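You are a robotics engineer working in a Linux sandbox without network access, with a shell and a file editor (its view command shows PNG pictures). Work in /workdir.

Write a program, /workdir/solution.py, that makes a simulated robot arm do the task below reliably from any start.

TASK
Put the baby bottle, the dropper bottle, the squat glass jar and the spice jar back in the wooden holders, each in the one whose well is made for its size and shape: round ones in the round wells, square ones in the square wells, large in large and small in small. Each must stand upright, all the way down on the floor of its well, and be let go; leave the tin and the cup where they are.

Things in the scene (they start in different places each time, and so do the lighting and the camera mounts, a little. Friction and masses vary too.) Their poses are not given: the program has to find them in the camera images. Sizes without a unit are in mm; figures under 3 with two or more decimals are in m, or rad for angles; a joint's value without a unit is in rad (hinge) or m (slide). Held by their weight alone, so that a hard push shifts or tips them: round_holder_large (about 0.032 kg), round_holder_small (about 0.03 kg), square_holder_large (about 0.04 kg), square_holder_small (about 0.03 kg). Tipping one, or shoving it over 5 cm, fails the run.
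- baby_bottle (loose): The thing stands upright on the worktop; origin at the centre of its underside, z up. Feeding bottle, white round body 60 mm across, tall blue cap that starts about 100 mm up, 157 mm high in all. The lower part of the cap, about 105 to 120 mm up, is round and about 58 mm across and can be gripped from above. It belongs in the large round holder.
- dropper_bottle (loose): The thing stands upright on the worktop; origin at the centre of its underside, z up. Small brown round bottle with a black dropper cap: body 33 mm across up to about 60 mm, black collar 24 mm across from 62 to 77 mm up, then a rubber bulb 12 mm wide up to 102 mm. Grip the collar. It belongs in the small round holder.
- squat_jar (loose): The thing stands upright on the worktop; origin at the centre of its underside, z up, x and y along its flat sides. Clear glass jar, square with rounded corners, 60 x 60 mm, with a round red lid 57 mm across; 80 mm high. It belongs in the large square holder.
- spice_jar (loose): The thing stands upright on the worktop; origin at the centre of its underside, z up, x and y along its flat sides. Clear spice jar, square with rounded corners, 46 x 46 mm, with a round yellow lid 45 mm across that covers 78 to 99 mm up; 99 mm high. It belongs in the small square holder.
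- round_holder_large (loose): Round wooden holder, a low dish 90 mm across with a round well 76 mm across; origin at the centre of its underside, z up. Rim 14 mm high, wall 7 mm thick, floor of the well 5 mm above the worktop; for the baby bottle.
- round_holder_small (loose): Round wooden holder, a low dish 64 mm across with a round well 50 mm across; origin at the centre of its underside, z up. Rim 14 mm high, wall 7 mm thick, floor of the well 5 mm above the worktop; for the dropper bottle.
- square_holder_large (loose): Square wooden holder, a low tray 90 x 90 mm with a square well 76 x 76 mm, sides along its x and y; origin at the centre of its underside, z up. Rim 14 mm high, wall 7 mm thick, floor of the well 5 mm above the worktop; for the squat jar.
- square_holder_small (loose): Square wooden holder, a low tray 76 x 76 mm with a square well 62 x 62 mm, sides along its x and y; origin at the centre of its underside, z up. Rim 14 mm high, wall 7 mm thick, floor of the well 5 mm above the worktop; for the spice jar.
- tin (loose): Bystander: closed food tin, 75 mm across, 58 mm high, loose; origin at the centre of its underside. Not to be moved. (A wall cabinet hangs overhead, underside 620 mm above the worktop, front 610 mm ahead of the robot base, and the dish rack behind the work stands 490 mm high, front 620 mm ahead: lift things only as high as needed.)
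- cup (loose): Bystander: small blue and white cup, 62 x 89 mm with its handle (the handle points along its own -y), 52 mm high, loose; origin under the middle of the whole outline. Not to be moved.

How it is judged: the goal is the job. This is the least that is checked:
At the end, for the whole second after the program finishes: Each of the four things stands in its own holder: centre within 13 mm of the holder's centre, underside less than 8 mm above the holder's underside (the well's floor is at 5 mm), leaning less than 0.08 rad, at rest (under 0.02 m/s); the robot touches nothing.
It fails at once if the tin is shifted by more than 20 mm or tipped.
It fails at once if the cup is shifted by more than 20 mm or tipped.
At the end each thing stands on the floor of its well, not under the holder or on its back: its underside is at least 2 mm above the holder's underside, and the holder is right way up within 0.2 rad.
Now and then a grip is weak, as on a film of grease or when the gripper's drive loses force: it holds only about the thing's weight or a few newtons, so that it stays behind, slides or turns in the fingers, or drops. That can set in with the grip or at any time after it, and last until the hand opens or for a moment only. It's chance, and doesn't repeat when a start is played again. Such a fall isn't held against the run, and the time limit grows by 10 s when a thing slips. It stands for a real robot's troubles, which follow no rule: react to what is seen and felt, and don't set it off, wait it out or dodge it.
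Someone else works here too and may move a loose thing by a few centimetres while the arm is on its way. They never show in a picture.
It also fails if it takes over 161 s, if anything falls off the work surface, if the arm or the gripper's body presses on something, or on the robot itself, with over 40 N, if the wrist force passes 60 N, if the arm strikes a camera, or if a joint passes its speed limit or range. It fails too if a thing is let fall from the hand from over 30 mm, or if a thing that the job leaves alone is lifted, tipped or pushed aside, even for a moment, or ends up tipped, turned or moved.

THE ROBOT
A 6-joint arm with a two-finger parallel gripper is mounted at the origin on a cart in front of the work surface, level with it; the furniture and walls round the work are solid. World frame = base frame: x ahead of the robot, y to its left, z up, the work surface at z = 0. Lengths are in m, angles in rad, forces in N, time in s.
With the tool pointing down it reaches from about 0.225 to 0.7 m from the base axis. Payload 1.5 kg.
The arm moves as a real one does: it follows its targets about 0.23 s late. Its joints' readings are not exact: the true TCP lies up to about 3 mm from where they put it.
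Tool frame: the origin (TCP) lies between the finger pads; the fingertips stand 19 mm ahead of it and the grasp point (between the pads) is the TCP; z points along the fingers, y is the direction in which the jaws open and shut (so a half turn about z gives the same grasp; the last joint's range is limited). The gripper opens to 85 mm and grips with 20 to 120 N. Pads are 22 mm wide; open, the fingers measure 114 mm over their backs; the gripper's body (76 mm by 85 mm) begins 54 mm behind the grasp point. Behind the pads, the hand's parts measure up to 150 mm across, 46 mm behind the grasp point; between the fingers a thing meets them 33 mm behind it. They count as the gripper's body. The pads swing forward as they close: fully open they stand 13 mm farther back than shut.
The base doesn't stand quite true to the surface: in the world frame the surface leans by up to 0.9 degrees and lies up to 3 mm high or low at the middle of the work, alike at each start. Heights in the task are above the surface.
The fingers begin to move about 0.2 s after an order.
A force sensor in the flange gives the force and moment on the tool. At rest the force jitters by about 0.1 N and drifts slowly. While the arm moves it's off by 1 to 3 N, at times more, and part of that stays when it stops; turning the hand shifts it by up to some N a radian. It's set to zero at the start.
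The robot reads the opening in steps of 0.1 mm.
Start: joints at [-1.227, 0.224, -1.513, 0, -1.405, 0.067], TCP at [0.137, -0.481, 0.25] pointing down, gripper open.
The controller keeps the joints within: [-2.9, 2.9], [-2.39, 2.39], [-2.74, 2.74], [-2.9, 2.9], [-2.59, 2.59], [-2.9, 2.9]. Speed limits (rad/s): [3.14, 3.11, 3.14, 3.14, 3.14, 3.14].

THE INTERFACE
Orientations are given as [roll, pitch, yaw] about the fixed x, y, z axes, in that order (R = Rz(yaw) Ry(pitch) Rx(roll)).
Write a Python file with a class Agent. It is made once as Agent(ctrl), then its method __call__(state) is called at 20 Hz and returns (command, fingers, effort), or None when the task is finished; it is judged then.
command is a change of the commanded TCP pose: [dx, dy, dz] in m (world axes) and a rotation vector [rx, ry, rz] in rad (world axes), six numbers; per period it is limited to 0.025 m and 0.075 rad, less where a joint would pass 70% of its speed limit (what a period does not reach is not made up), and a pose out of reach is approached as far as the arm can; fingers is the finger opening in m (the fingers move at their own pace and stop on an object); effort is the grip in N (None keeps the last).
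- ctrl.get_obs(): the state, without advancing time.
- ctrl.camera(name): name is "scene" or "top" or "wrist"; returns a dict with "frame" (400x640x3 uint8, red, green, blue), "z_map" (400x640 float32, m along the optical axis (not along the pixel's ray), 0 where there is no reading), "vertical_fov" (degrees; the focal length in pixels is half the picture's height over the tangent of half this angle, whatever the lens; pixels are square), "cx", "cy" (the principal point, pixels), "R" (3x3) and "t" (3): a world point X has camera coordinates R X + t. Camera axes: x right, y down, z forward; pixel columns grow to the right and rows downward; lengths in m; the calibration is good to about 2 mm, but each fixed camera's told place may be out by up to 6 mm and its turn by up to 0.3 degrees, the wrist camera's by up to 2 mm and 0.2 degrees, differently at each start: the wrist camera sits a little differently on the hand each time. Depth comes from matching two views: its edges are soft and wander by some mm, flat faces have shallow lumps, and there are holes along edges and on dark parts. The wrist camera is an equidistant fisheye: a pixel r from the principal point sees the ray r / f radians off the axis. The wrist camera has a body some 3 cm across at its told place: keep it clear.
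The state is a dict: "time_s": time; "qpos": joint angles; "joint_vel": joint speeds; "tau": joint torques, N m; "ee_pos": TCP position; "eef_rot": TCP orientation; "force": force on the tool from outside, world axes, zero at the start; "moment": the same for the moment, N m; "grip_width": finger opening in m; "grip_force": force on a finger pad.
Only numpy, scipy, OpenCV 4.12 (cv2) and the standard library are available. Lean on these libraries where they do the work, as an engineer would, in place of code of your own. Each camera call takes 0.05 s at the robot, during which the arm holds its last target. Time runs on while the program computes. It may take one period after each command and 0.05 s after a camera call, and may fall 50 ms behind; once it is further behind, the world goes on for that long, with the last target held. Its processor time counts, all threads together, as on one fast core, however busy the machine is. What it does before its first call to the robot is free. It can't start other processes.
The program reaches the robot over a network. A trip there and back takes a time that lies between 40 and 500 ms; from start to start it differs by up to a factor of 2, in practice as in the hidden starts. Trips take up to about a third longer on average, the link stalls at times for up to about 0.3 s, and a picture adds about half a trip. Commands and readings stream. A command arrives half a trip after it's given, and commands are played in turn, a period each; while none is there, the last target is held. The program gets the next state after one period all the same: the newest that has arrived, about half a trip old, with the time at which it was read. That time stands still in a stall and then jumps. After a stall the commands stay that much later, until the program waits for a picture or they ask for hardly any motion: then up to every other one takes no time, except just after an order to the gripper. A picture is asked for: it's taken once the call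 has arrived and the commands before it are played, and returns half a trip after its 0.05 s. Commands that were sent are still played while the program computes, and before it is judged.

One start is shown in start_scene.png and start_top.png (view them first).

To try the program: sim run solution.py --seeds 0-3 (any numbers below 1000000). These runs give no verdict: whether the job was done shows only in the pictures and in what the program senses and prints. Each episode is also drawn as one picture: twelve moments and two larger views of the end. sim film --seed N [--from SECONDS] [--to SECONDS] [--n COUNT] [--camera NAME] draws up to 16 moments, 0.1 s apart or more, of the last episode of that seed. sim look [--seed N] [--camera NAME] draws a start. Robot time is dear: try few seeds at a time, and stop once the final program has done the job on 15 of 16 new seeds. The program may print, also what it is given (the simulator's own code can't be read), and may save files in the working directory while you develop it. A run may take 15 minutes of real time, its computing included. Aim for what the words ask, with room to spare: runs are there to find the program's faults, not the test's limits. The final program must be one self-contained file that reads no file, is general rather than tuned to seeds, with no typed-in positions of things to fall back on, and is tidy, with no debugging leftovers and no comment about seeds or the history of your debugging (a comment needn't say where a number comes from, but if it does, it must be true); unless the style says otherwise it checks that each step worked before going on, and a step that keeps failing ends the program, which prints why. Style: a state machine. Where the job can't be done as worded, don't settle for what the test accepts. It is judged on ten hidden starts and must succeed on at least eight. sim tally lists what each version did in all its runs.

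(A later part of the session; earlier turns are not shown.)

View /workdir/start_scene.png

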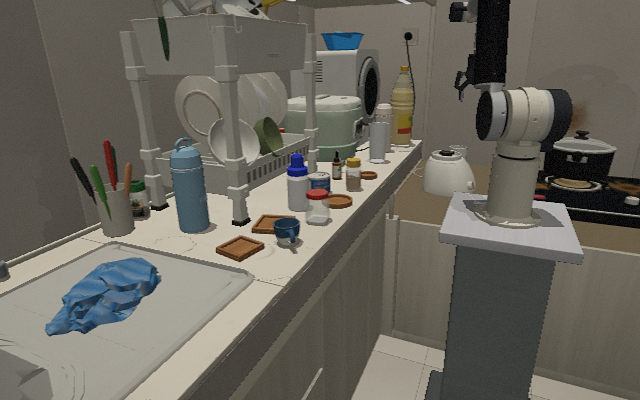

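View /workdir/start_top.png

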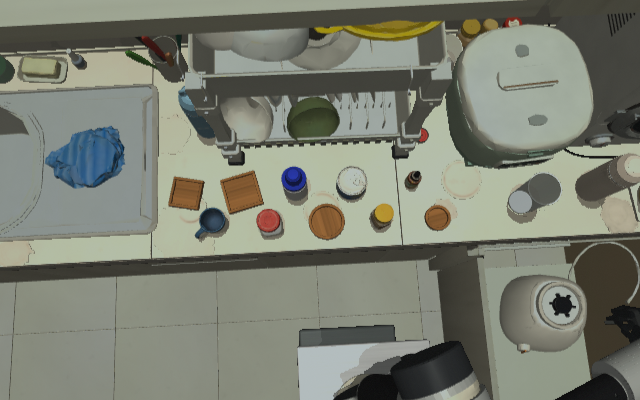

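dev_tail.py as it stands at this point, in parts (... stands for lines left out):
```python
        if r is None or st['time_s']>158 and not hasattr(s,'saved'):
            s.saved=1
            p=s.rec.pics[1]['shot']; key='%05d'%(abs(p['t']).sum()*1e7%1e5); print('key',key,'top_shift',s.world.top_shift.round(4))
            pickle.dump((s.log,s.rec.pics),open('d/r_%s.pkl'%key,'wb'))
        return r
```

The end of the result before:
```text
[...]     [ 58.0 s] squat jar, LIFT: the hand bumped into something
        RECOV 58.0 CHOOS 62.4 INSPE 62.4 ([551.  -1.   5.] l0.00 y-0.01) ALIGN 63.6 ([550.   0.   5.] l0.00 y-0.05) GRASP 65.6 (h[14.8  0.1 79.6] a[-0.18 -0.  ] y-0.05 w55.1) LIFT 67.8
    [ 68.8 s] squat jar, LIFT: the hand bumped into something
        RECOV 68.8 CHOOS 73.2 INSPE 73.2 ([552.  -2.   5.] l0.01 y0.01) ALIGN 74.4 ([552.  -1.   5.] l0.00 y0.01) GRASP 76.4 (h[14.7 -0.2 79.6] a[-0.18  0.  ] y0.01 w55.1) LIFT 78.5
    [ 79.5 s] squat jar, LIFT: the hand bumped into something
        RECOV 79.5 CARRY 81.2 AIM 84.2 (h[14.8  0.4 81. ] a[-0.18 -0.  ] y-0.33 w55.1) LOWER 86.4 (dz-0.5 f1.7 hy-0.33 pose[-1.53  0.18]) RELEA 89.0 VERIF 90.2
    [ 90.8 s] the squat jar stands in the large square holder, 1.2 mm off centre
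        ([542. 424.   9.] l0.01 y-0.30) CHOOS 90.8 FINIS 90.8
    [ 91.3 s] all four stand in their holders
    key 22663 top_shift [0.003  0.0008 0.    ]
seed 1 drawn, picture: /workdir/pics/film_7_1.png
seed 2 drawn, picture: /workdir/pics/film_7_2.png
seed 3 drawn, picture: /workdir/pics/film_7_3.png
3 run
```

```bash
cd /workdir; ls -la d; rm d/r_*; sim film --seed 1 --from 25 --to 29 --n 8 --camera wrist
```

View /workdir/pics/film_7_1.png

```text
total 249324
drwxr-xr-x 2 agent agent     4096 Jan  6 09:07 .
drwxr-xr-x 4 agent agent     4096 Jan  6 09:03 ..
-rw-r--r-- 1 agent agent  5377722 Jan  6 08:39 p0_0.pkl
-rw-r--r-- 1 agent agent  5377722 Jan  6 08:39 p0_1.pkl
-rw-r--r-- 1 agent agent  5377722 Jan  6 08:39 p0_2.pkl
-rw-r--r-- 1 agent agent 37837009 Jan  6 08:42 p1_1083.pkl
-rw-r--r-- 1 agent agent 67108864 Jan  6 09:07 r_10971.pkl
-rw-r--r-- 1 agent agent 67108864 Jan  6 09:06 r_22663.pkl
-rw-r--r-- 1 agent agent 67108864 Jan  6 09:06 r_63091.pkl
picture: /workdir/pics/part_0_1.png
```

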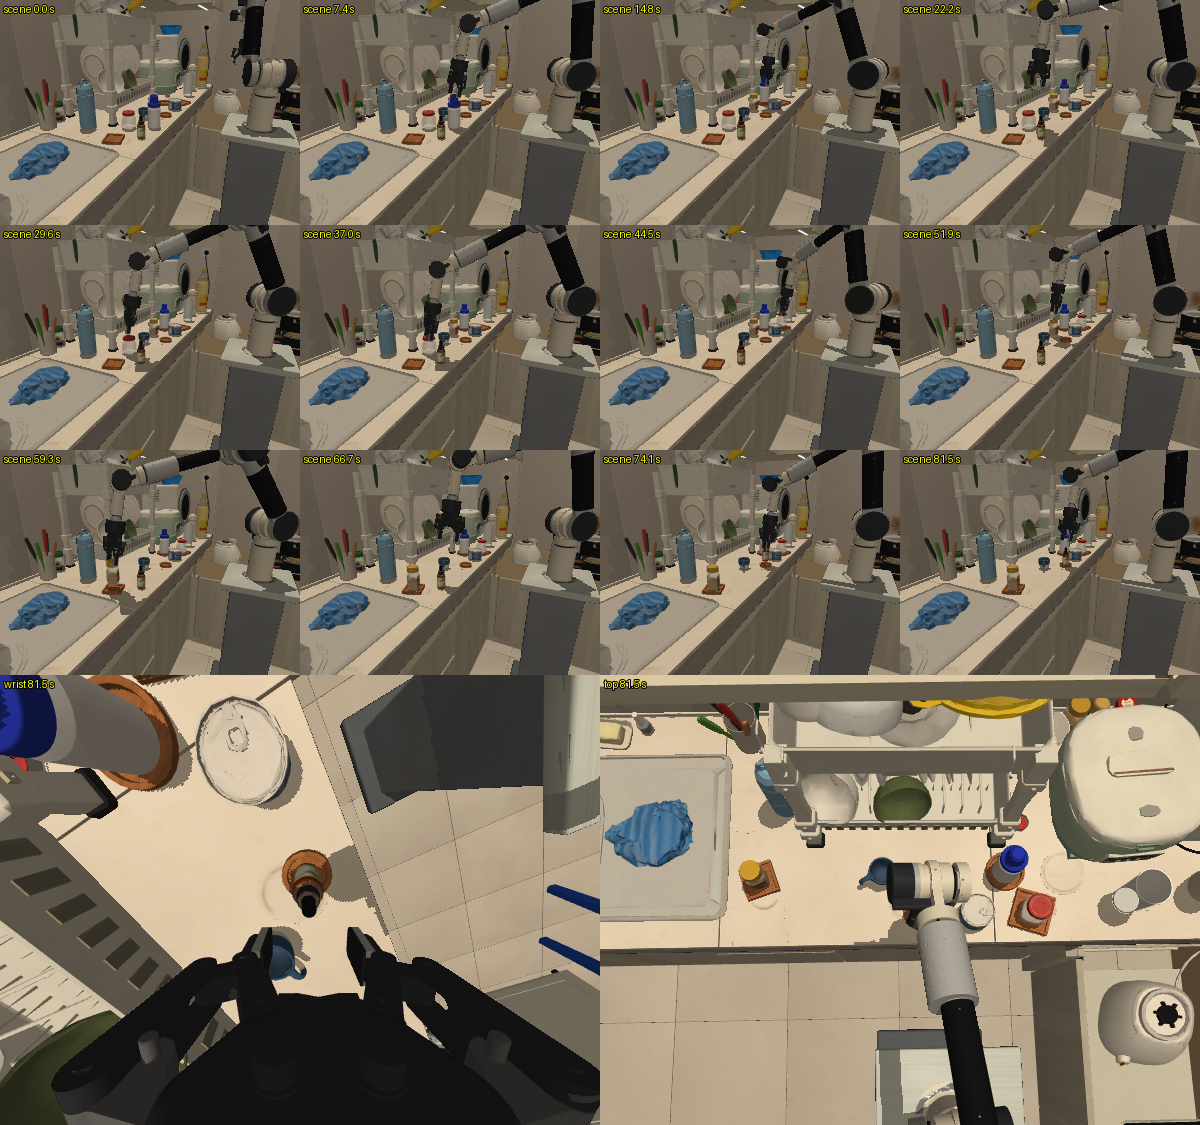

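View /workdir/pics/part_0_1.png

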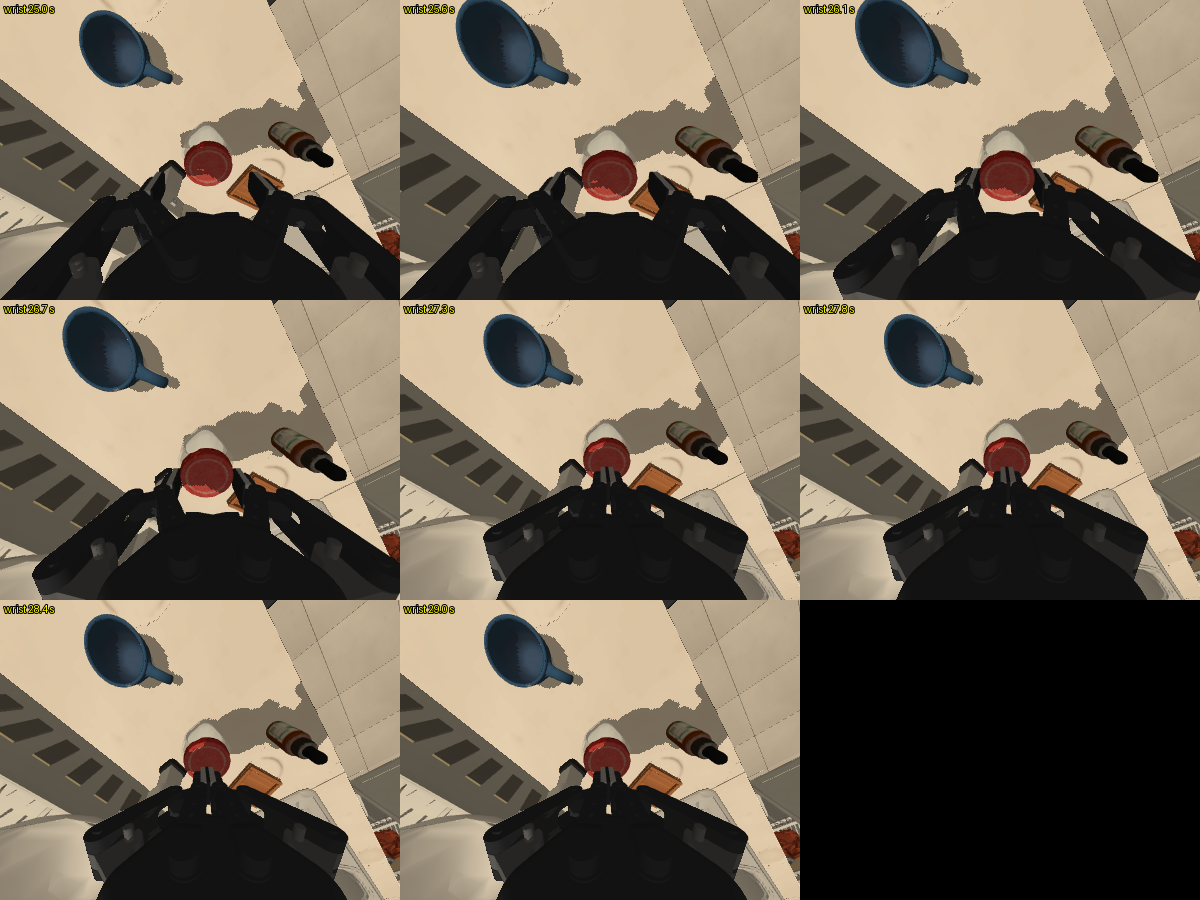

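```bash
cd /workdir; python3 - <<'E'
s=open('solution.py').read()
def rep(a,b):
    global s
    assert s.count(a)==1,(s.count(a),a); s=s.replace(a,b)
def between(a,b,new):
    global s
    i=s.index(a); j=s.index(b,i) if b else len(s); s=s[:i]+new+s[j:]
rep('0.121, 0.058, Holder','0.114, 0.056, Holder')
rep('0.083, 0.024, Holder','0.083, 0.023, Holder')
rep('0.081, 0.057, Holder','0.080, 0.056, Holder')
rep('0.098, 0.045, Holder','0.096, 0.045, Holder')
rep('''MAP_ZONE = ((0.33, 0.72), (-0.62, 0.66))   # x''','''MAP_ZONE = ((0.17, 0.70), (-0.62, 0.70))   # x''')
rep('self.points[..., 0] < MAP_ZONE[0][0])])','self.points[..., 0] < WORK_ZONE[0][0] - 0.04)])')
rep('''CONTACT_FORCE =''','''FALLEN = 0.4                               # lean beyond which a thing counts as lying
CONTACT_FORCE =''')
rep('''        return frame.apply(UP * self.height / 2)
''','''        return frame.apply(UP * self.height / 2)

    def underside(self, frame):
        return frame.apply(self.skin)[:, 2].min()
''')
between('def reachable','def fingertip','''def reachable(poses, slack=0.0):
    """Which poses keep the joints off their limits and singularities, and the wrist off the base."""
    q = joint_angles(poses)
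    wrist = poses[:, :3] - TOOL * hand_rotation(poses).apply(UP)
    return ((q[:, 2] < -0.5 + slack) & (q[:, 2] > -2.45 - slack) & (np.abs(q[:, 3]) < 2.3 + slack)
            & (q[:, 4] < -0.45 + slack) & (q[:, 4] > -2.2 - slack)
            & (np.abs(q[:, 5]) < LAST_JOINT_LIMIT - 0.07 + 2 * slack) & (np.hypot(*wrist[:, :2].T) > 0.26 - slack / 4))


''')
between('    def fit_thing','    def wood_map','''    def fit_thing(self, thing, *guess_lists):
        """Fit the thing's shape to the depth, from one list of guesses after another until it fits well.

        Returns the thing's frame, or None if nothing matches.
        """
        cloud = self.points[self.solid & (self.height > RIM + 0.003)]
        reach = np.linalg.norm(cloud[:, :2] - thing.middle(guess_lists[0][0])[:2], axis=1)
        cloud = thin(cloud[reach < thing.height + 0.03], 4000).astype(float)

        def support(frame, width=0.003):
            return np.exp(-(thing.distance(cloud, frame) / width) ** 2).sum()

        fits = []
        for guesses in guess_lists:
            for start in sorted(guesses, key=lambda frame: -support(frame, 0.005))[:2]:
                frame = self._refine(thing, cloud, start)
                distance = thing.distance(cloud, frame)
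                on_surface = np.sum(np.abs(distance) < 0.003)
                share = on_surface / max(1, np.sum(distance < 0.012))
                if on_surface > 40 and share > 0.7:
                    fits.append((support(frame), share, frame))
            if any(share > 0.93 for _, share, _ in fits):
                break
        return max(fits, key=lambda fit: fit[0])[2] if fits else None

    @staticmethod
    def _refine(thing, cloud, frame):
        stiffness = np.array([0.01, 0.01, 0.003 if thing.square else 1.0])
        pivot = UP * thing.grip_height
        for reach, scale in ((0.015, 0.003), (0.006, 0.001)):
            points, start = thin(cloud[thing.distance(cloud, frame) < reach], 700), frame

            def moved(step):
                turn = Rotation.from_rotvec(step[3:]).as_matrix()
                return start @ Frame(step[:3] + pivot - turn @ pivot, turn)

            def residuals(step):
                distance = thing.distance(points, moved(step))
                softened = np.sign(distance) * scale * np.sqrt(np.log1p((distance / scale) ** 2))
                return np.r_[softened, step[3:] * stiffness]

            if len(points) > 10:
                frame = moved(least_squares(residuals, np.zeros(6), x_scale=[1, 1, 1, 25, 25, 50],
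                                            xtol=1e-3, ftol=1e-3, max_nfev=15).x)
        return frame

''')
between('    def rough_frames','    def _map_clutter','''    def guesses(self, view, thing, near=None, radius=np.inf):
        """Rough frames from the thing's colour: two lists, standing and lying, the likelier first."""
        marker = view.marker(thing, self.others(thing), near, radius)
        if marker is None:
            return []
        points = view.points[marker & view.valid].astype(float)
        summit = np.percentile(points[:, 2], 90)
        centre = points[np.abs(points[:, 2] - summit) < 0.008].mean(axis=0)
        ground = level(view.plane, centre)
        if view.wrist:
            base = [*centre[:2], max(ground, summit - thing.height)]
        else:
            base = [*view.sight(marker, ground + thing.colour_height)[:2], self.ground(centre)]
        standing = [upright(base, yaw) for yaw in np.arange(6 if thing.square else 1) * QUARTER / 6]
        mark = view.sight(marker, max(ground + thing.half, summit - thing.half))
        rots = Rotation.from_euler("ZY", [[yaw, QUARTER] for yaw in np.arange(24) * np.pi / 12]).as_matrix()
        lying = [Frame(mark - thing.colour_height * rot[:, 2], rot) for rot in rots]
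        tall = summit - ground > 2 * thing.half + 0.4 * (thing.height - 2 * thing.half)
        return [standing, lying] if tall else [lying, standing]

    def survey(self, view, skip=()):
        """Update from the top camera whatever it shows to have moved."""
        if self.edge is None:
            self.plane, self.edge = view.plane, np.percentile(view.table[:, 0], 0.5)
        cloud = view.points[view.usable & (view.height > RIM + 0.004)]
        for thing in sorted(self.things, key=lambda t: t.colour == "dark"):
            if thing in skip or (thing.frame is not None and not view.shows(thing, thing.frame)):
                continue
            guesses = self.guesses(view, thing)
            if not guesses:
                continue
            frame = max(guesses[0], key=lambda guess: np.sum(thing.distance(cloud, guess) < 0.004))
            moved = thing.frame is None or np.linalg.norm((thing.middle(frame) - thing.middle(thing.frame))[:2]) > 0.014
            if moved and view.shows(thing, frame):
                thing.frame, thing.measured, thing.seated = frame, False, False
        wood = view.wood_map(self.things, np.add(WORK_ZONE, (-0.03, 0.03)), 0.002)
        for thing in self.things:
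            holder = thing.holder
            fit = view.fit_holder(holder, wood, 0.002)
            if fit and (holder.xy is None or (fit[2] > 0.7 and np.linalg.norm(fit[0] - holder.xy) > 0.012)):
                holder.xy, holder.yaw, thing.seated = fit[0], fit[1], False
        if all(thing.frame is not None for thing in self.things):
            self._map_clutter(view)

''')
between('    def shows','    def coloured','''    def shows(self, thing, frame):
        """Whether the thing, placed so, would be all in the picture and clear of the robot."""
        u, v = self.project(frame.apply(thing.skin)).round().astype(int).T
        rows, columns = self.valid.shape
        return bool(((u >= 0) & (u < columns) & (v >= 0) & (v < rows)).all() and not self.robot[v, u].any())

''')
between('    def measure_thing','    def measure_holder','''    def measure_thing(self, view, thing, radius=0.11):
        """Find a thing that is not in the hand with the wrist camera."""
        guesses = self.guesses(view, thing, thing.middle(thing.frame), radius)
        if thing.measured and thing.frame.lean > FALLEN:
            guesses.insert(0, [thing.frame])
        frame = guesses and view.fit_thing(thing, *guesses)
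        if not frame:
            return False
        thing.frame, thing.measured = frame, True
        if thing.underside(frame) < self.ground(frame.pos) + RIM + 0.005:
            self.clutter[grow(self._footprint(thing, frame), 2) & (self.clutter < TALLEST)] = 0
        return True

    def measure_held(self, view, thing, hold):
        """The frame, in the tool frame, of a thing in the hand, or None."""
        turns = Rotation.from_euler("y", np.arange(-1.5, 1.51, 0.15)[:, None]).as_matrix()
        slid = [view.hand @ Frame(drop * view.hand.rot[2], turn) @ hold
                for drop in -np.arange(0, 0.045, 0.008) for turn in turns]
        frame = view.fit_thing(thing, [view.hand @ hold], slid)
        if frame is None:
            return None
        thing.frame = frame
        return view.hand.inverse() @ frame

''')
rep('''            if view.shows(thing.frame.apply(thing.skin)) and self.measure_thing(view, thing):''','''            if view.shows(thing, thing.frame) and self.measure_thing(view, thing):''')
rep('''view.shows(self.seat(thing).apply(thing.skin * [1.5, 1.5, 0]))''','view.shows(thing, self.seat(thing))')
between('    def _draw','        window = self._window(frame.pos','''    def _footprint(self, thing, frame):
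        points = frame.apply(thing.skin)
        hull = cv2.convexHull(np.stack(self.cells(points[:, 0], points[:, 1])[::-1], axis=1))
        return cv2.fillConvexPoly(np.zeros(self.x.shape, np.uint8), hull, 1) > 0

    def _draw(self, heights, thing, frame):
        if frame.lean > 0.1:
            summit = frame.apply(thing.skin)[:, 2].max() - self.ground(frame.pos)
            np.maximum(heights, np.float32(summit) * self._footprint(thing, frame), out=heights)
            return
''')
between('class Planner','    def route','''class Planner:
    """Chooses hand poses and paths that keep clear of a height map."""
    MARGINS = (2, 4, 7)     # sideways margins in cells: the least allowed, then better ones
    YAWS = np.arange(-3.4, 3.6, 0.08)

    def __init__(self, world, without=None, seated=()):
        self.world = world
        heights = world.height_map(without, seated)
        self.maps = [cv2.dilate(heights, disc(margin)) for margin in self.MARGINS]

    def lowest(self, xy, rot, points, margin):
        """Least TCP height at which the points clear the map; xy is (n, m, 2), rot (n, 3, 3)."""
        offsets = (points @ rot.transpose(0, 2, 1)).astype(np.float32)[:, None]
        xy = xy.astype(np.float32)
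        cells = self.world.cells(xy[..., :1] + offsets[..., 0], xy[..., 1:] + offsets[..., 1])
        return (self.maps[margin][cells] - offsets[..., 2]).max(axis=-1)

    def pose_costs(self, poses, points):
        """Infinite where the hand would touch or cannot reach; low for roomy, usual poses."""
        cost = 0.6 * np.abs(poses[:, 3] + 2.7) + 4 * np.abs(poses[:, 4] - USUAL_TILT)
        cost[~(reachable(poses) & reachable(raised(poses, 0.09)))] = np.inf
        for margin, penalty in enumerate((np.inf, 3.0, 1.0)):
            live = np.isfinite(cost)
            if live.any():
                rot = hand_rotation(poses[live]).as_matrix()
                needed = self.lowest(poses[live, None, :2], rot, points, margin)[:, 0]
                cost[live] += np.where(poses[live, 2] < needed + 0.003, penalty, 0)
        return cost

    def placings(self, thing, hold, seats, yaws):
        """For each seat and yaw, the pose that stands a held thing there, and its cost."""
        axis = hold.rot[:, 2]
        poses = np.zeros((len(seats), len(yaws), 5))
        poses[..., 3], poses[..., 4] = yaws, np.arctan2(-axis[0], -axis[2])
        poses[..., :3] = np.asarray(seats)[:, None] - hand_rotation(poses[0]).apply(hold.pos)
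        poses = poses.reshape(-1, 5)
        return poses, self.pose_costs(poses, hand_points(opening_for(thing)))

    @staticmethod
    def misfit(thing, hold, poses, seat):
        """Angle by which a square jar, held so, is turned from its holder."""
        if not thing.square:
            return np.zeros(len(poses))
        side = hand_rotation(poses).apply(hold.rot[:, 0])
        return wrap(np.arctan2(side[:, 1], side[:, 0]) - seat.yaw, QUARTER)

    def is_free(self, thing, spots, floor):
        """Whether nothing higher than the floor is in the way of the thing standing at each spot."""
        xy = spots[:, None, :2] + thing.skin[:, :2] * (1.15 if thing.square else 1.0) * np.array([[[1.0]]])
        return self.maps[0][self.world.cells(xy[..., 0], xy[..., 1])].max(axis=1) < self.world.ground(spots) + floor

    def first_joinable(self, start, poses, costs):
        """Index of the cheapest pose to which the hand can turn from the start, or None."""
        for index in np.argsort(costs)[:min(12, np.isfinite(costs).sum())]:
            if reachable(raised(np.linspace(start, poses[index], 12), 0.06), 0.1).all():
                return index
        return None

    def holder_placing(self, thing, hold, start):
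        """(cost, pose) for standing the held thing in its holder, or None."""
        seat = self.world.seat(thing)
        poses, costs = self.placings(thing, hold, [seat.pos], self.YAWS)
        misfit = self.misfit(thing, hold, poses, seat)
        costs += np.abs(poses[:, 3] - start[3]) + np.where(np.abs(misfit) < 0.2, 30 * np.abs(misfit), np.inf)
        best = self.first_joinable(start, poses, costs)
        if best is None or not self.is_free(thing, seat.pos[None], RIM + 0.005)[0]:
            return None
        pose = poses[best]
        pose[3] -= np.clip(misfit[best], -0.04, 0.04)
        pose[:3] = seat.pos - hand_rotation(pose).apply(hold.pos)
        return costs[best], pose

    def worktop_placing(self, thing, hold, start):
        """(cost, pose) for standing the held thing on a free spot of the worktop, or None."""
        here = (hand_frame(start) @ hold).pos[:2]
        grid = np.mgrid[self.world.edge + 0.065:0.56:0.015, -0.30:0.47:0.015].reshape(2, -1).T
        spots = grid[self.is_free(thing, grid, 0.005)]
        spots = spots[np.argsort(np.linalg.norm(spots - here, axis=1))]
        spots = np.vstack([spots[:4], thin(spots[4:], 16)])
        if here[0] > self.world.edge + 0.05 and self.is_free(thing, here[None], 0.005)[0]:
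            spots = np.vstack([here, spots])
        if not len(spots):
            return None
        yaws = np.r_[start[3], self.YAWS[::3]]
        poses, costs = self.placings(thing, hold, np.c_[spots, self.world.ground(spots)], yaws)
        costs += np.abs(poses[:, 3] - start[3]) + 15 * np.repeat(np.linalg.norm(spots - here, axis=1), len(yaws))
        best = self.first_joinable(start, poses, costs)
        return None if best is None else (costs[best], poses[best])

    def transfer(self, thing):
        """The best (cost, grasp, placing) for a standing thing. Either pose is None if there is no room."""
        point = thing.frame.apply(UP * thing.grip_height)
        seat = self.world.seat(thing)
        best = (NO_ROOM, None, None)
        for tilt in (USUAL_TILT, 0.06, 0.36):
            grasps = np.array([[*point, yaw, tilt] for yaw in self.YAWS])
            costs = self.pose_costs(grasps, hand_points(opening_for(thing)))
            if costs.min() + NO_ROOM / 2 < best[0]:
                best = (costs.min() + NO_ROOM / 2, grasps[costs.argmin()], None)
            hold = hand_frame(grasps[0]).inverse() @ upright(point - UP * thing.grip_height, thing.frame.yaw)
            placings, placing_costs = self.placings(thing, hold, [seat.pos], self.YAWS)
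            total = costs[:, None] + placing_costs + 0.7 * np.abs(self.YAWS[:, None] - self.YAWS)
            if thing.square and thing.measured:
                turned = self.misfit(thing, hold, placings, seat) - (self.YAWS[:, None] - self.YAWS[0])
                misfit = np.abs(wrap(turned, QUARTER))
                total += np.where(misfit < 0.12, 30 * misfit, np.inf)
            i, j = np.unravel_index(total.argmin(), total.shape)
            if total[i, j] < best[0]:
                best = (total[i, j], grasps[i], placings[j])
        return best

    def righting_grasp(self, thing):
        """A grasp on a fallen thing from which the hand can turn it upright and stand it down, or None."""
        axis = thing.frame.rot[:, 2]
        points = np.vstack([hand_points(opening_for(thing)), hand_points(thing.grip_width)])
        options = []
        for half_turns in range(-2, 3):
            yaw = np.arctan2(axis[1], axis[0]) + half_turns * np.pi
            for lean in np.arange(-0.15, 0.95, 0.15):       # towards the thing's top
                point = thing.frame.apply(UP * (thing.grip_height - 0.01 * (1 - abs(lean) / 0.8)))
                tilt = lean * (-1) ** half_turns
                grasps = np.array([[*(point + UP * lift), yaw, tilt] for lift in (0, 0.004, 0.008, 0.011)])
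                costs = self.pose_costs(grasps, points) + np.arange(4)
                options.append((costs.min() - 4 * abs(tilt - USUAL_TILT) - 6 * lean, grasps[costs.argmin()]))
        for cost, grasp in sorted(options, key=lambda option: option[0]):
            hold = hand_frame(grasp).inverse() @ thing.frame
            if np.isfinite(cost) and (self.holder_placing(thing, hold, grasp) or self.worktop_placing(thing, hold, grasp)):
                return grasp
        return None

''')
rep(" * (1.15 if thing.square else 1.0) * np.array([[[1.0]]])"," * (1.15 if thing.square else 1.0)")
rep('planner.best_transfer(thing)','planner.transfer(thing)')
rep('min(cost, 500)','cost')
rep('MAX_TRIES = 4\n','MAX_TRIES = 4\nNO_ROOM = 200.0                            # planning cost of a thing that cannot be gripped\n')
between('class State',None,'''class State(Enum):
    SURVEY = auto()
    CHOOSE = auto()
    INSPECT = auto()
    ALIGN = auto()
    GRASP = auto()
    LIFT = auto()
    CARRY = auto()
    AIM = auto()
    LOWER = auto()
    RELEASE = auto()
    VERIFY = auto()
    RECOVER = auto()
    SEARCH = auto()
    FINISH = auto()
    DONE = auto()


class Agent:
    def __init__(self, ctrl):
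        self.ctrl = ctrl
        self.world = World()
        self.obs = None
        self.pose = None            # the commanded hand pose
        self.fingers = MAX_OPENING  # the commanded opening
        self.mount = None           # the tool frame as seen from the wrist camera
        self.order = []
        self.thing = None           # the thing being worked on
        self.hold = None            # its frame in the tool frame, while it is gripped
        self.grip = None            # the opening and force with which it is gripped
        self.insecure = False       # whether it has slipped in this grip
        self.to_holder = True       # whether it is bound for its holder or for the worktop
        self.goal = None            # the pose for the next grasp or placing
        self.machine = self._run()

    def __call__(self, state):
        self.obs = state
        return next(self.machine, None)

    def _run(self):
        self.pose = np.r_[self.obs["ee_pos"], self.obs["eef_rot"][2], self.obs["eef_rot"][1]]
        state = State.SURVEY
        try:
            while state is not State.DONE:
                try:
                    state = yield from getattr(self, "_" + state.name.lower())()
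                except Setback as setback:
                    self._count_setback(state, setback)
                    state = State.RECOVER
        except Failure as failure:
            self._say(f"stopped in {state.name}: {failure}")

    def _say(self, text):
        print(f"[{self.obs['time_s']:5.1f} s] {text}")

    def _count_setback(self, state, setback):
        self._say(f"{self.thing.name}, {state.name}: {setback}")
        self.thing.tries += 1
        if self.thing.tries > MAX_TRIES:
            raise Failure(f"the {self.thing.name} keeps failing: {setback}")

    # Motion

    def _step(self, pose):
        turn = (hand_rotation(pose) * hand_rotation(self.pose).inv()).as_rotvec()
        command = np.r_[pose[:3] - self.pose[:3], turn]
        self.pose = pose
        yield command, self.fingers, GRIP_FORCE

    def _wait(self, seconds):
        for _ in range(round(seconds / PERIOD)):
            yield from self._step(self.pose)

    def _wait_until(self, condition, seconds):
        for _ in range(round(seconds / PERIOD)):
            if condition():
                return True
            yield from self._step(self.pose)
        return condition()

    def _check_grip(self):
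        if self.hold is not None:
            width, force = self.grip
            if abs(self.obs["grip_width"] - width) > 0.003 or self.obs["grip_force"] < 0.3 * force:
                raise Setback("the grip gave way")

    def _follow(self, path, speed, feel=True):
        """Move along a path; stop if the grip gives way, and back off from a bump."""
        poses, force = timed(path, speed), self.obs["force"]
        for index, pose in enumerate(poses):
            self._check_grip()
            if feel and np.linalg.norm(self.obs["force"] - force) > BUMP_FORCE:
                for earlier in poses[max(0, index - 10):index][::-1]:
                    yield from self._step(earlier)
                raise Setback("the hand bumped into something")
            yield from self._step(pose)

    def _move(self, pose, speed=0.2, feel=True):
        if np.abs(pose - self.pose).max() > 2e-4:
            yield from self._follow(np.linspace(self.pose, pose, 8), speed, feel)

    def _rise_to(self, height):
        climb = self.world.ground(self.pose) + height - self.pose[2]
        yield from self._move(raised(self.pose, max(0.0, climb)), 0.15, feel=False)

    def _travel(self, goal):
        """Go to a pose by a planned path, rising first and sinking last as needed."""
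        loaded = self.hold is not None
        points = loaded_points(self.thing, self.hold) if loaded else hand_points(MAX_OPENING)
        _, path = Planner(self.world, self.thing if loaded else None).route(self.pose, goal, points, loaded)
        if not reachable(path, 0.2).all():
            raise Setback("the way there is out of reach")
        if path[0, 2] - self.pose[2] > 0.01:
            yield from self._move(path[0], feel=False)
        path[0] = self.pose
        if path[-1, 2] - goal[2] < 0.01:
            path[-1] = goal
        yield from self._follow(path, 0.2 if loaded else 0.35)
        yield from self._move(goal)

    def _withdraw(self):
        """Take the arm out of the top camera's view of the work."""
        yield from self._travel(np.array([0.27, -0.30, 0.25, -3.2, 0.0]))
        yield from self._wait(0.35)

    # Sensing

    def _look(self):
        """Let the arm come to rest, then take a wrist picture."""
        yield from self._wait(0.35)
        shot = self.ctrl.camera("wrist")
        yield from self._wait(PERIOD)
        camera = camera_frame(shot)
        view = View(shot, camera, camera @ self.mount, self.obs["grip_width"], self.world.plane)
        self.world.note_table(view)
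        return view

    def _look_from_top(self):
        shot = self.ctrl.camera("top")
        camera = camera_frame(shot)
        camera.pos += self.world.top_shift
        return View(shot, camera, None, 0.0, self.world.plane)

    def _viewpoint(self, point):
        """A pose from which the wrist camera sees the top and the near side of a thing."""
        yaw = max(np.arctan2(point[1], point[0]) - 2.55, -2.85)
        x, y = point[:2] + 0.035 * np.array([np.cos(yaw), np.sin(yaw)])
        return np.array([min(x, 0.52), y, self.world.ground(point) + TRAVEL_HEIGHT, yaw, USUAL_TILT])

    def _measure_held(self, view):
        """Update the hold. Returns how far the thing has shifted in the fingers."""
        hold = self.world.measure_held(view, self.thing, self.hold)
        if hold is None:
            raise Setback("it is not seen in the hand")
        shift = np.linalg.norm(hold.pos - self.hold.pos)
        self.hold = hold
        return shift

    def _held_height(self):
        return self.thing.underside(self.thing.frame) - self.world.ground(self.thing.frame.pos)

    def _check_seated(self, view):
        thing, world = self.thing, self.world
        off_centre = np.linalg.norm(thing.frame.pos[:2] - thing.holder.xy)
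        thing.seated = off_centre < 0.04 and world.measure_holder(view, thing.holder) and world.is_seated(thing)
        if thing.seated:
            off_centre = np.linalg.norm(thing.frame.pos[:2] - thing.holder.xy)
            self._say(f"the {thing.name} stands in the {thing.holder.name}, {off_centre * 1000:.1f} mm off centre")
        return thing.seated

    def _find_all(self):
        """Survey from above until every thing and holder has been found."""
        for _ in range(MAX_TRIES):
            self.world.survey(self._look_from_top())
            missing = [thing.name for thing in self.world.things if thing.frame is None]
            missing += [thing.holder.name for thing in self.world.things if thing.holder.xy is None]
            yield from self._wait(PERIOD)
            if not missing:
                return
        raise Failure("cannot find the " + ", the ".join(missing))

    # States

    def _survey(self):
        """Find everything while the arm is still out of the way, and settle the order of work."""
        self.mount = camera_frame(self.ctrl.camera("wrist")).inverse() @ hand_frame(self.pose)
        yield from self._find_all()
        self.order = best_order(self.world, self.world.things)
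        return State.CHOOSE

    def _choose(self):
        yield from self._wait(PERIOD)
        pending = [thing for thing in self.order if not thing.seated]
        if not pending:
            return State.FINISH
        self.thing = pending[0]
        return State.INSPECT

    def _inspect(self):
        """Look at the thing and its neighbours from close by, and at the rest from above."""
        thing, world = self.thing, self.world
        self.fingers = MAX_OPENING
        yield from self._travel(self._viewpoint(thing.middle(thing.frame)))
        view = yield from self._look()
        if not world.top_shift.any():
            world.register_top_camera(view)
        if not world.measure_thing(view, thing):
            raise Setback("it is not seen where it was")
        if self._check_seated(view):
            return State.CHOOSE
        near = [other for other in world.others(thing)
                if view.shows(other, other.frame) and world.measure_thing(view, other)]
        world.survey(self._look_from_top(), skip=near + [thing])
        return State.ALIGN

    def _align(self):
        """Bring the open hand just above the thing and check that it is still there."""
        thing, world = self.thing, self.world
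        for _ in range(MAX_TRIES):
            planner, planned = Planner(world, thing), thing.frame
            grasp = planner.righting_grasp(thing) if planned.lean > FALLEN else planner.transfer(thing)[1]
            if grasp is None:
                self.order.append(self.order.pop(self.order.index(thing)))
                raise Setback("there is no room for the hand")
            self.fingers = opening_for(thing)
            yield from self._travel(raised(grasp, planned.apply(thing.skin)[:, 2].max() - grasp[2] + 0.04))
            view = yield from self._look()
            if not world.measure_thing(view, thing):
                raise Setback("it is not seen under the hand")
            grip = UP * thing.grip_height
            self.goal = grasp + np.r_[thing.frame.apply(grip) - planned.apply(grip), 0, 0]
            if np.linalg.norm(self.goal - grasp) < 0.006 and thing.frame.rot[:, 2] @ planned.rot[:, 2] > 0.98:
                return State.GRASP
        raise Setback("it does not stay in place")

    def _grasp(self):
        thing = self.thing
        yield from self._move(np.r_[self.goal[:2], self.pose[2], self.goal[3:]])
        yield from self._move(self.goal, 0.1)
        yield from self._wait(0.2)
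        self.fingers = 0.0
        firm = yield from self._wait_until(lambda: self.obs["grip_force"] > 0.6 * GRIP_FORCE, 2.0)
        yield from self._wait(0.15)
        width, force = self.grip = self.obs["grip_width"], self.obs["grip_force"]
        if not firm or abs(width - thing.grip_width) > 0.011:
            raise Setback(f"the fingers closed to {width * 1000:.0f} mm with {force:.0f} N")
        self.hold, self.insecure = hand_frame(self.pose).inverse() @ thing.frame, False
        return State.LIFT

    def _lift(self):
        start = self._held_height()
        yield from self._move(raised(self.pose, HOVER), 0.08, feel=False)
        view = yield from self._look()
        self._check_grip()
        self._measure_held(view)
        if self._held_height() - start < HOVER - 0.006:
            raise Setback("it did not come up with the hand")
        return State.CARRY

    def _carry(self):
        """Take the thing to its holder, or to the worktop for a new grip if this one will not do."""
        planner = Planner(self.world, self.thing)
        placing = planner.holder_placing(self.thing, self.hold, self.pose)
        self.to_holder = placing is not None
        if placing is None or (self.insecure and np.linalg.norm(placing[1][:2] - self.pose[:2]) > 0.08):
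            aside = planner.worktop_placing(self.thing, self.hold, self.pose)
            if aside is not None:
                placing, self.to_holder = aside, False
        if placing is None:
            raise Setback("there is no room to stand it down")
        self.goal = placing[1]
        yield from self._travel(raised(self.goal, HOVER - FLOOR if self.to_holder else 0.015))
        return State.AIM

    def _aim(self):
        """Measure the thing against where it is to stand, and centre it just above."""
        thing, world = self.thing, self.world
        for attempt in range(MAX_TRIES):
            view = yield from self._look()
            self._check_grip()
            self._measure_held(view)
            if not self.to_holder:
                spot = np.r_[thing.frame.pos[:2], level(view.plane, thing.frame.pos)]
                self.goal = Planner(world, thing).placings(thing, self.hold, [spot], self.pose[3:4])[0][0]
                return State.LOWER
            if not world.measure_holder(view, thing.holder):
                raise Setback("the holder is not seen")
            placing = Planner(world, thing).holder_placing(thing, self.hold, self.pose)
            if placing is None:
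                raise Setback("there is no room for the hand at the holder")
            self.goal = placing[1]
            error = np.linalg.norm(self.goal[:2] - self.pose[:2])
            if error > 0.01 or np.abs(self.goal[3:] - self.pose[3:]).max() > 0.15:
                yield from self._travel(raised(self.goal, HOVER - FLOOR))
                continue
            yield from self._move(raised(self.goal, RIM - FLOOR + 0.005), 0.06)
            if attempt > 0 and error < 0.003:
                return State.LOWER
        raise Setback("it does not come to rest over the well")

    def _lower(self):
        """Sink in short steps until the surface under the thing is felt."""
        rest = self.obs["force"][2]

        def touching():
            return self.obs["force"][2] - rest > CONTACT_FORCE

        for height in (0.006, 0.001, -0.0005, -0.002, -0.0035):
            yield from self._move(raised(self.goal, height), 0.03)
            yield from self._wait_until(lambda: touching() or self.obs["ee_pos"][2] < self.pose[2] + 0.001, 1.2)
            if touching():
                yield from self._wait(0.2)
            if touching():
                break
        if height > 0.004 and self.to_holder:
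            raise Setback("it met the rim")
        return State.RELEASE

    def _let_go(self):
        self.hold, self.fingers = None, max(opening_for(self.thing), min(MAX_OPENING, self.obs["grip_width"] + 0.02))
        if not (yield from self._wait_until(lambda: self.obs["grip_width"] > self.fingers - 0.008, 3.0)):
            raise Failure("the fingers do not open")

    def _release(self):
        thing = self.thing
        thing.frame = hand_frame(self.pose) @ self.hold
        yield from self._let_go()
        yield from self._rise_to(thing.height + 0.05)
        if not self.to_holder:
            self._say(f"the {thing.name} is stood on the worktop for a new grip")
            self._count_setback(State.RELEASE, "it has to be gripped again")
        return State.VERIFY if self.to_holder and abs(self.pose[4]) < 0.5 else State.INSPECT

    def _verify(self):
        view = yield from self._look()
        if not self.world.measure_thing(view, self.thing):
            raise Setback("it is not seen after being let go")
        if not self._check_seated(view):
            raise Setback("it does not stand in its well")
        return State.CHOOSE

    def _recover(self):
        """Find out whether the thing is still in the hand, and if not, where it is."""
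        thing = self.thing
        view = yield from self._look()
        if self.hold is not None:
            width = self.obs["grip_width"]
            yield from self._wait(0.15)
            if min(width, self.obs["grip_width"]) > 0.004 and abs(self.obs["grip_width"] - width) > 0.001:
                return State.RECOVER
            if self.obs["grip_width"] > 0.004:
                self.grip, self.insecure = (self.obs["grip_width"], self.obs["grip_force"]), True
                self._measure_held(view)
                at_rest = thing.frame.lean < 0.2 or abs(thing.frame.lean - QUARTER) < 0.2
                if self._held_height() > FLOOR + 0.004 or not at_rest:
                    return State.CARRY
            else:
                thing.frame, thing.measured = view.hand @ self.hold, False
        if self.fingers == 0:
            yield from self._let_go()
        yield from self._rise_to(TRAVEL_HEIGHT)
        found = self.world.measure_thing((yield from self._look()), thing, 0.25)
        return State.CHOOSE if found else State.SEARCH

    def _search(self):
        yield from self._withdraw()
        self.thing.frame = None
        yield from self._find_all()
        return State.CHOOSE

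    def _finish(self):
        """Check from above that nothing has moved since it was put in its holder."""
        yield from self._withdraw()
        yield from self._find_all()
        if not all(thing.seated for thing in self.order):
            return State.CHOOSE
        self._say("all four stand in their holders")
        return State.DONE
''')
open('solution.py','w').write(s)
s=open('dev_tail.py').read()
rep("""            pickle.dump((s.log,s.rec.pics),open('d/r_%s.pkl'%key,'wb'))""","""            for i in range(0,len(s.rec.pics),25): pickle.dump(s.rec.pics[i:i+25],open('d/r_%s_%d.pkl'%(key,i//25),'wb'))
            pickle.dump(s.log,open('d/l_%s.pkl'%key,'wb'))""")
open('dev_tail.py','w').write(s)
E
cat > probe0.py <<'E'
import numpy as np, pickle
class Agent:
    def __init__(s,ctrl): s.c=ctrl
    def __call__(s,st):
        d={'top':s.c.camera('top')}
        pickle.dump(d,open('d/t_%05d.pkl'%(abs(d['top']['t']).sum()*1e7%1e5),'wb'))
E
sim run probe0.py --seeds 100-123 | tail -1
cat > off.py <<'E'
import pickle,time,numpy as np,cv2,glob
from solution import *
ims=[];W0=World()
import copy
def fresh():
    W=copy.copy(W0);W.things=[copy.copy(t) for t in W0.things]
    for t in W.things: t.holder=copy.copy(t.holder)
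    return W
if __name__=='__main__':
  for f in sorted(glob.glob('d/t_*')):
    d=pickle.load(open(f,'rb'));W=fresh()
    v=View(d['top'],camera_frame(d['top']),None,0,W.plane);W.survey(v)
    im=d['top']['frame'][...,::-1].copy();q=[]
    wood=v.wood_map(W.things, np.add(WORK_ZONE, (-0.03, 0.03)), 0.002)
    for k,th in enumerate(W.things):
        col=[(255,0,0),(0,0,0),(0,0,255),(0,255,255)][k]
        if th.frame is not None: cv2.polylines(im,[cv2.convexHull(v.project(th.frame.apply(th.skin)).round().astype(np.int32))],1,(0,255,0))
        fit=v.fit_holder(th.holder,wood,.002);q.append((round(float(v.quality),2),fit and round(float(fit[2]),2)))
        if th.holder.xy is not None: cv2.circle(im,v.project(W.seat(th).pos).round().astype(int),4,col,-1)
    p=v.project(np.dstack([W.x,W.y,W.clutter])[(W.clutter>0)&(W.clutter<.15)]).round().astype(int);im[p[:,1].clip(0,399),p[:,0].clip(0,639)]=(255,0,255)
    t=time.time();o=best_order(W,W.things);t=time.time()-t;done=[];hs=[]
    for th in o:
        pl=Planner(W,th,done);c,g,p=pl.transfer(th)
        c2,path=pl.route(raised(g,HOVER),raised(p,HOVER),loaded_points(th,hand_frame(g).inverse()@th.frame),True);hs.append((round(float(c),1),int((path[:,2]-th.grip_height).max()*1000)));done.append(th)
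    print(f,[int(th.frame.lean) for th in W.things],q,round(t,2),hs)
    ims.append(cv2.resize(im[125:265,150:500],None,fx=1.4,fy=1.4,interpolation=0))
  cv2.imwrite('m.png',np.vstack([np.hstack(ims[i:i+4]) for i in range(0,24,4)]))
E
OMP_NUM_THREADS=1 python3 off.py
```

View /workdir/m.png

```text
24 run
d/t_04345.pkl [0, 0, 0, 0] [(0.94, 0.88), (0.95, 0.89), (0.97, 0.88), (0.97, 0.88)] 1.26 [(0.1, 36), (0.8, 82), (0.5, 35), (0.3, 82)]
d/t_05331.pkl [0, 0, 0, 0] [(0.9, 0.88), (0.89, 0.87), (0.91, 0.88), (0.82, 0.78)] 1.3 [(0.1, 38), (0.7, 38), (0.7, 34), (0.5, 106)]
Traceback (most recent call last):
  File "/workdir/off.py", line 21, in <module>
    t=time.time();o=best_order(W,W.things);t=time.time()-t;done=[];hs=[]
                    ~~~~~~~~~~^^^^^^^^^^^^
  File "/workdir/solution.py", line 873, in best_order
    return rest(frozenset())[1]
           ~~~~^^^^^^^^^^^^^
  File "/workdir/solution.py", line 864, in rest
    planner = Planner(world, thing, done)
  File "/workdir/solution.py", line 682, in __init__
    heights = world.height_map(without, seated)
  File "/workdir/solution.py", line 644, in height_map
    window = self._window(holder.xy, 0.07)
  File "/workdir/solution.py", line 652, in _window
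    (i0, i1), (j0, j1) = self.cells(xy[0] + np.array([-reach, reach]), xy[1] + np.array([-reach, reach]))
                                    ~~^^^
TypeError: 'NoneType' object is not subscriptable
```

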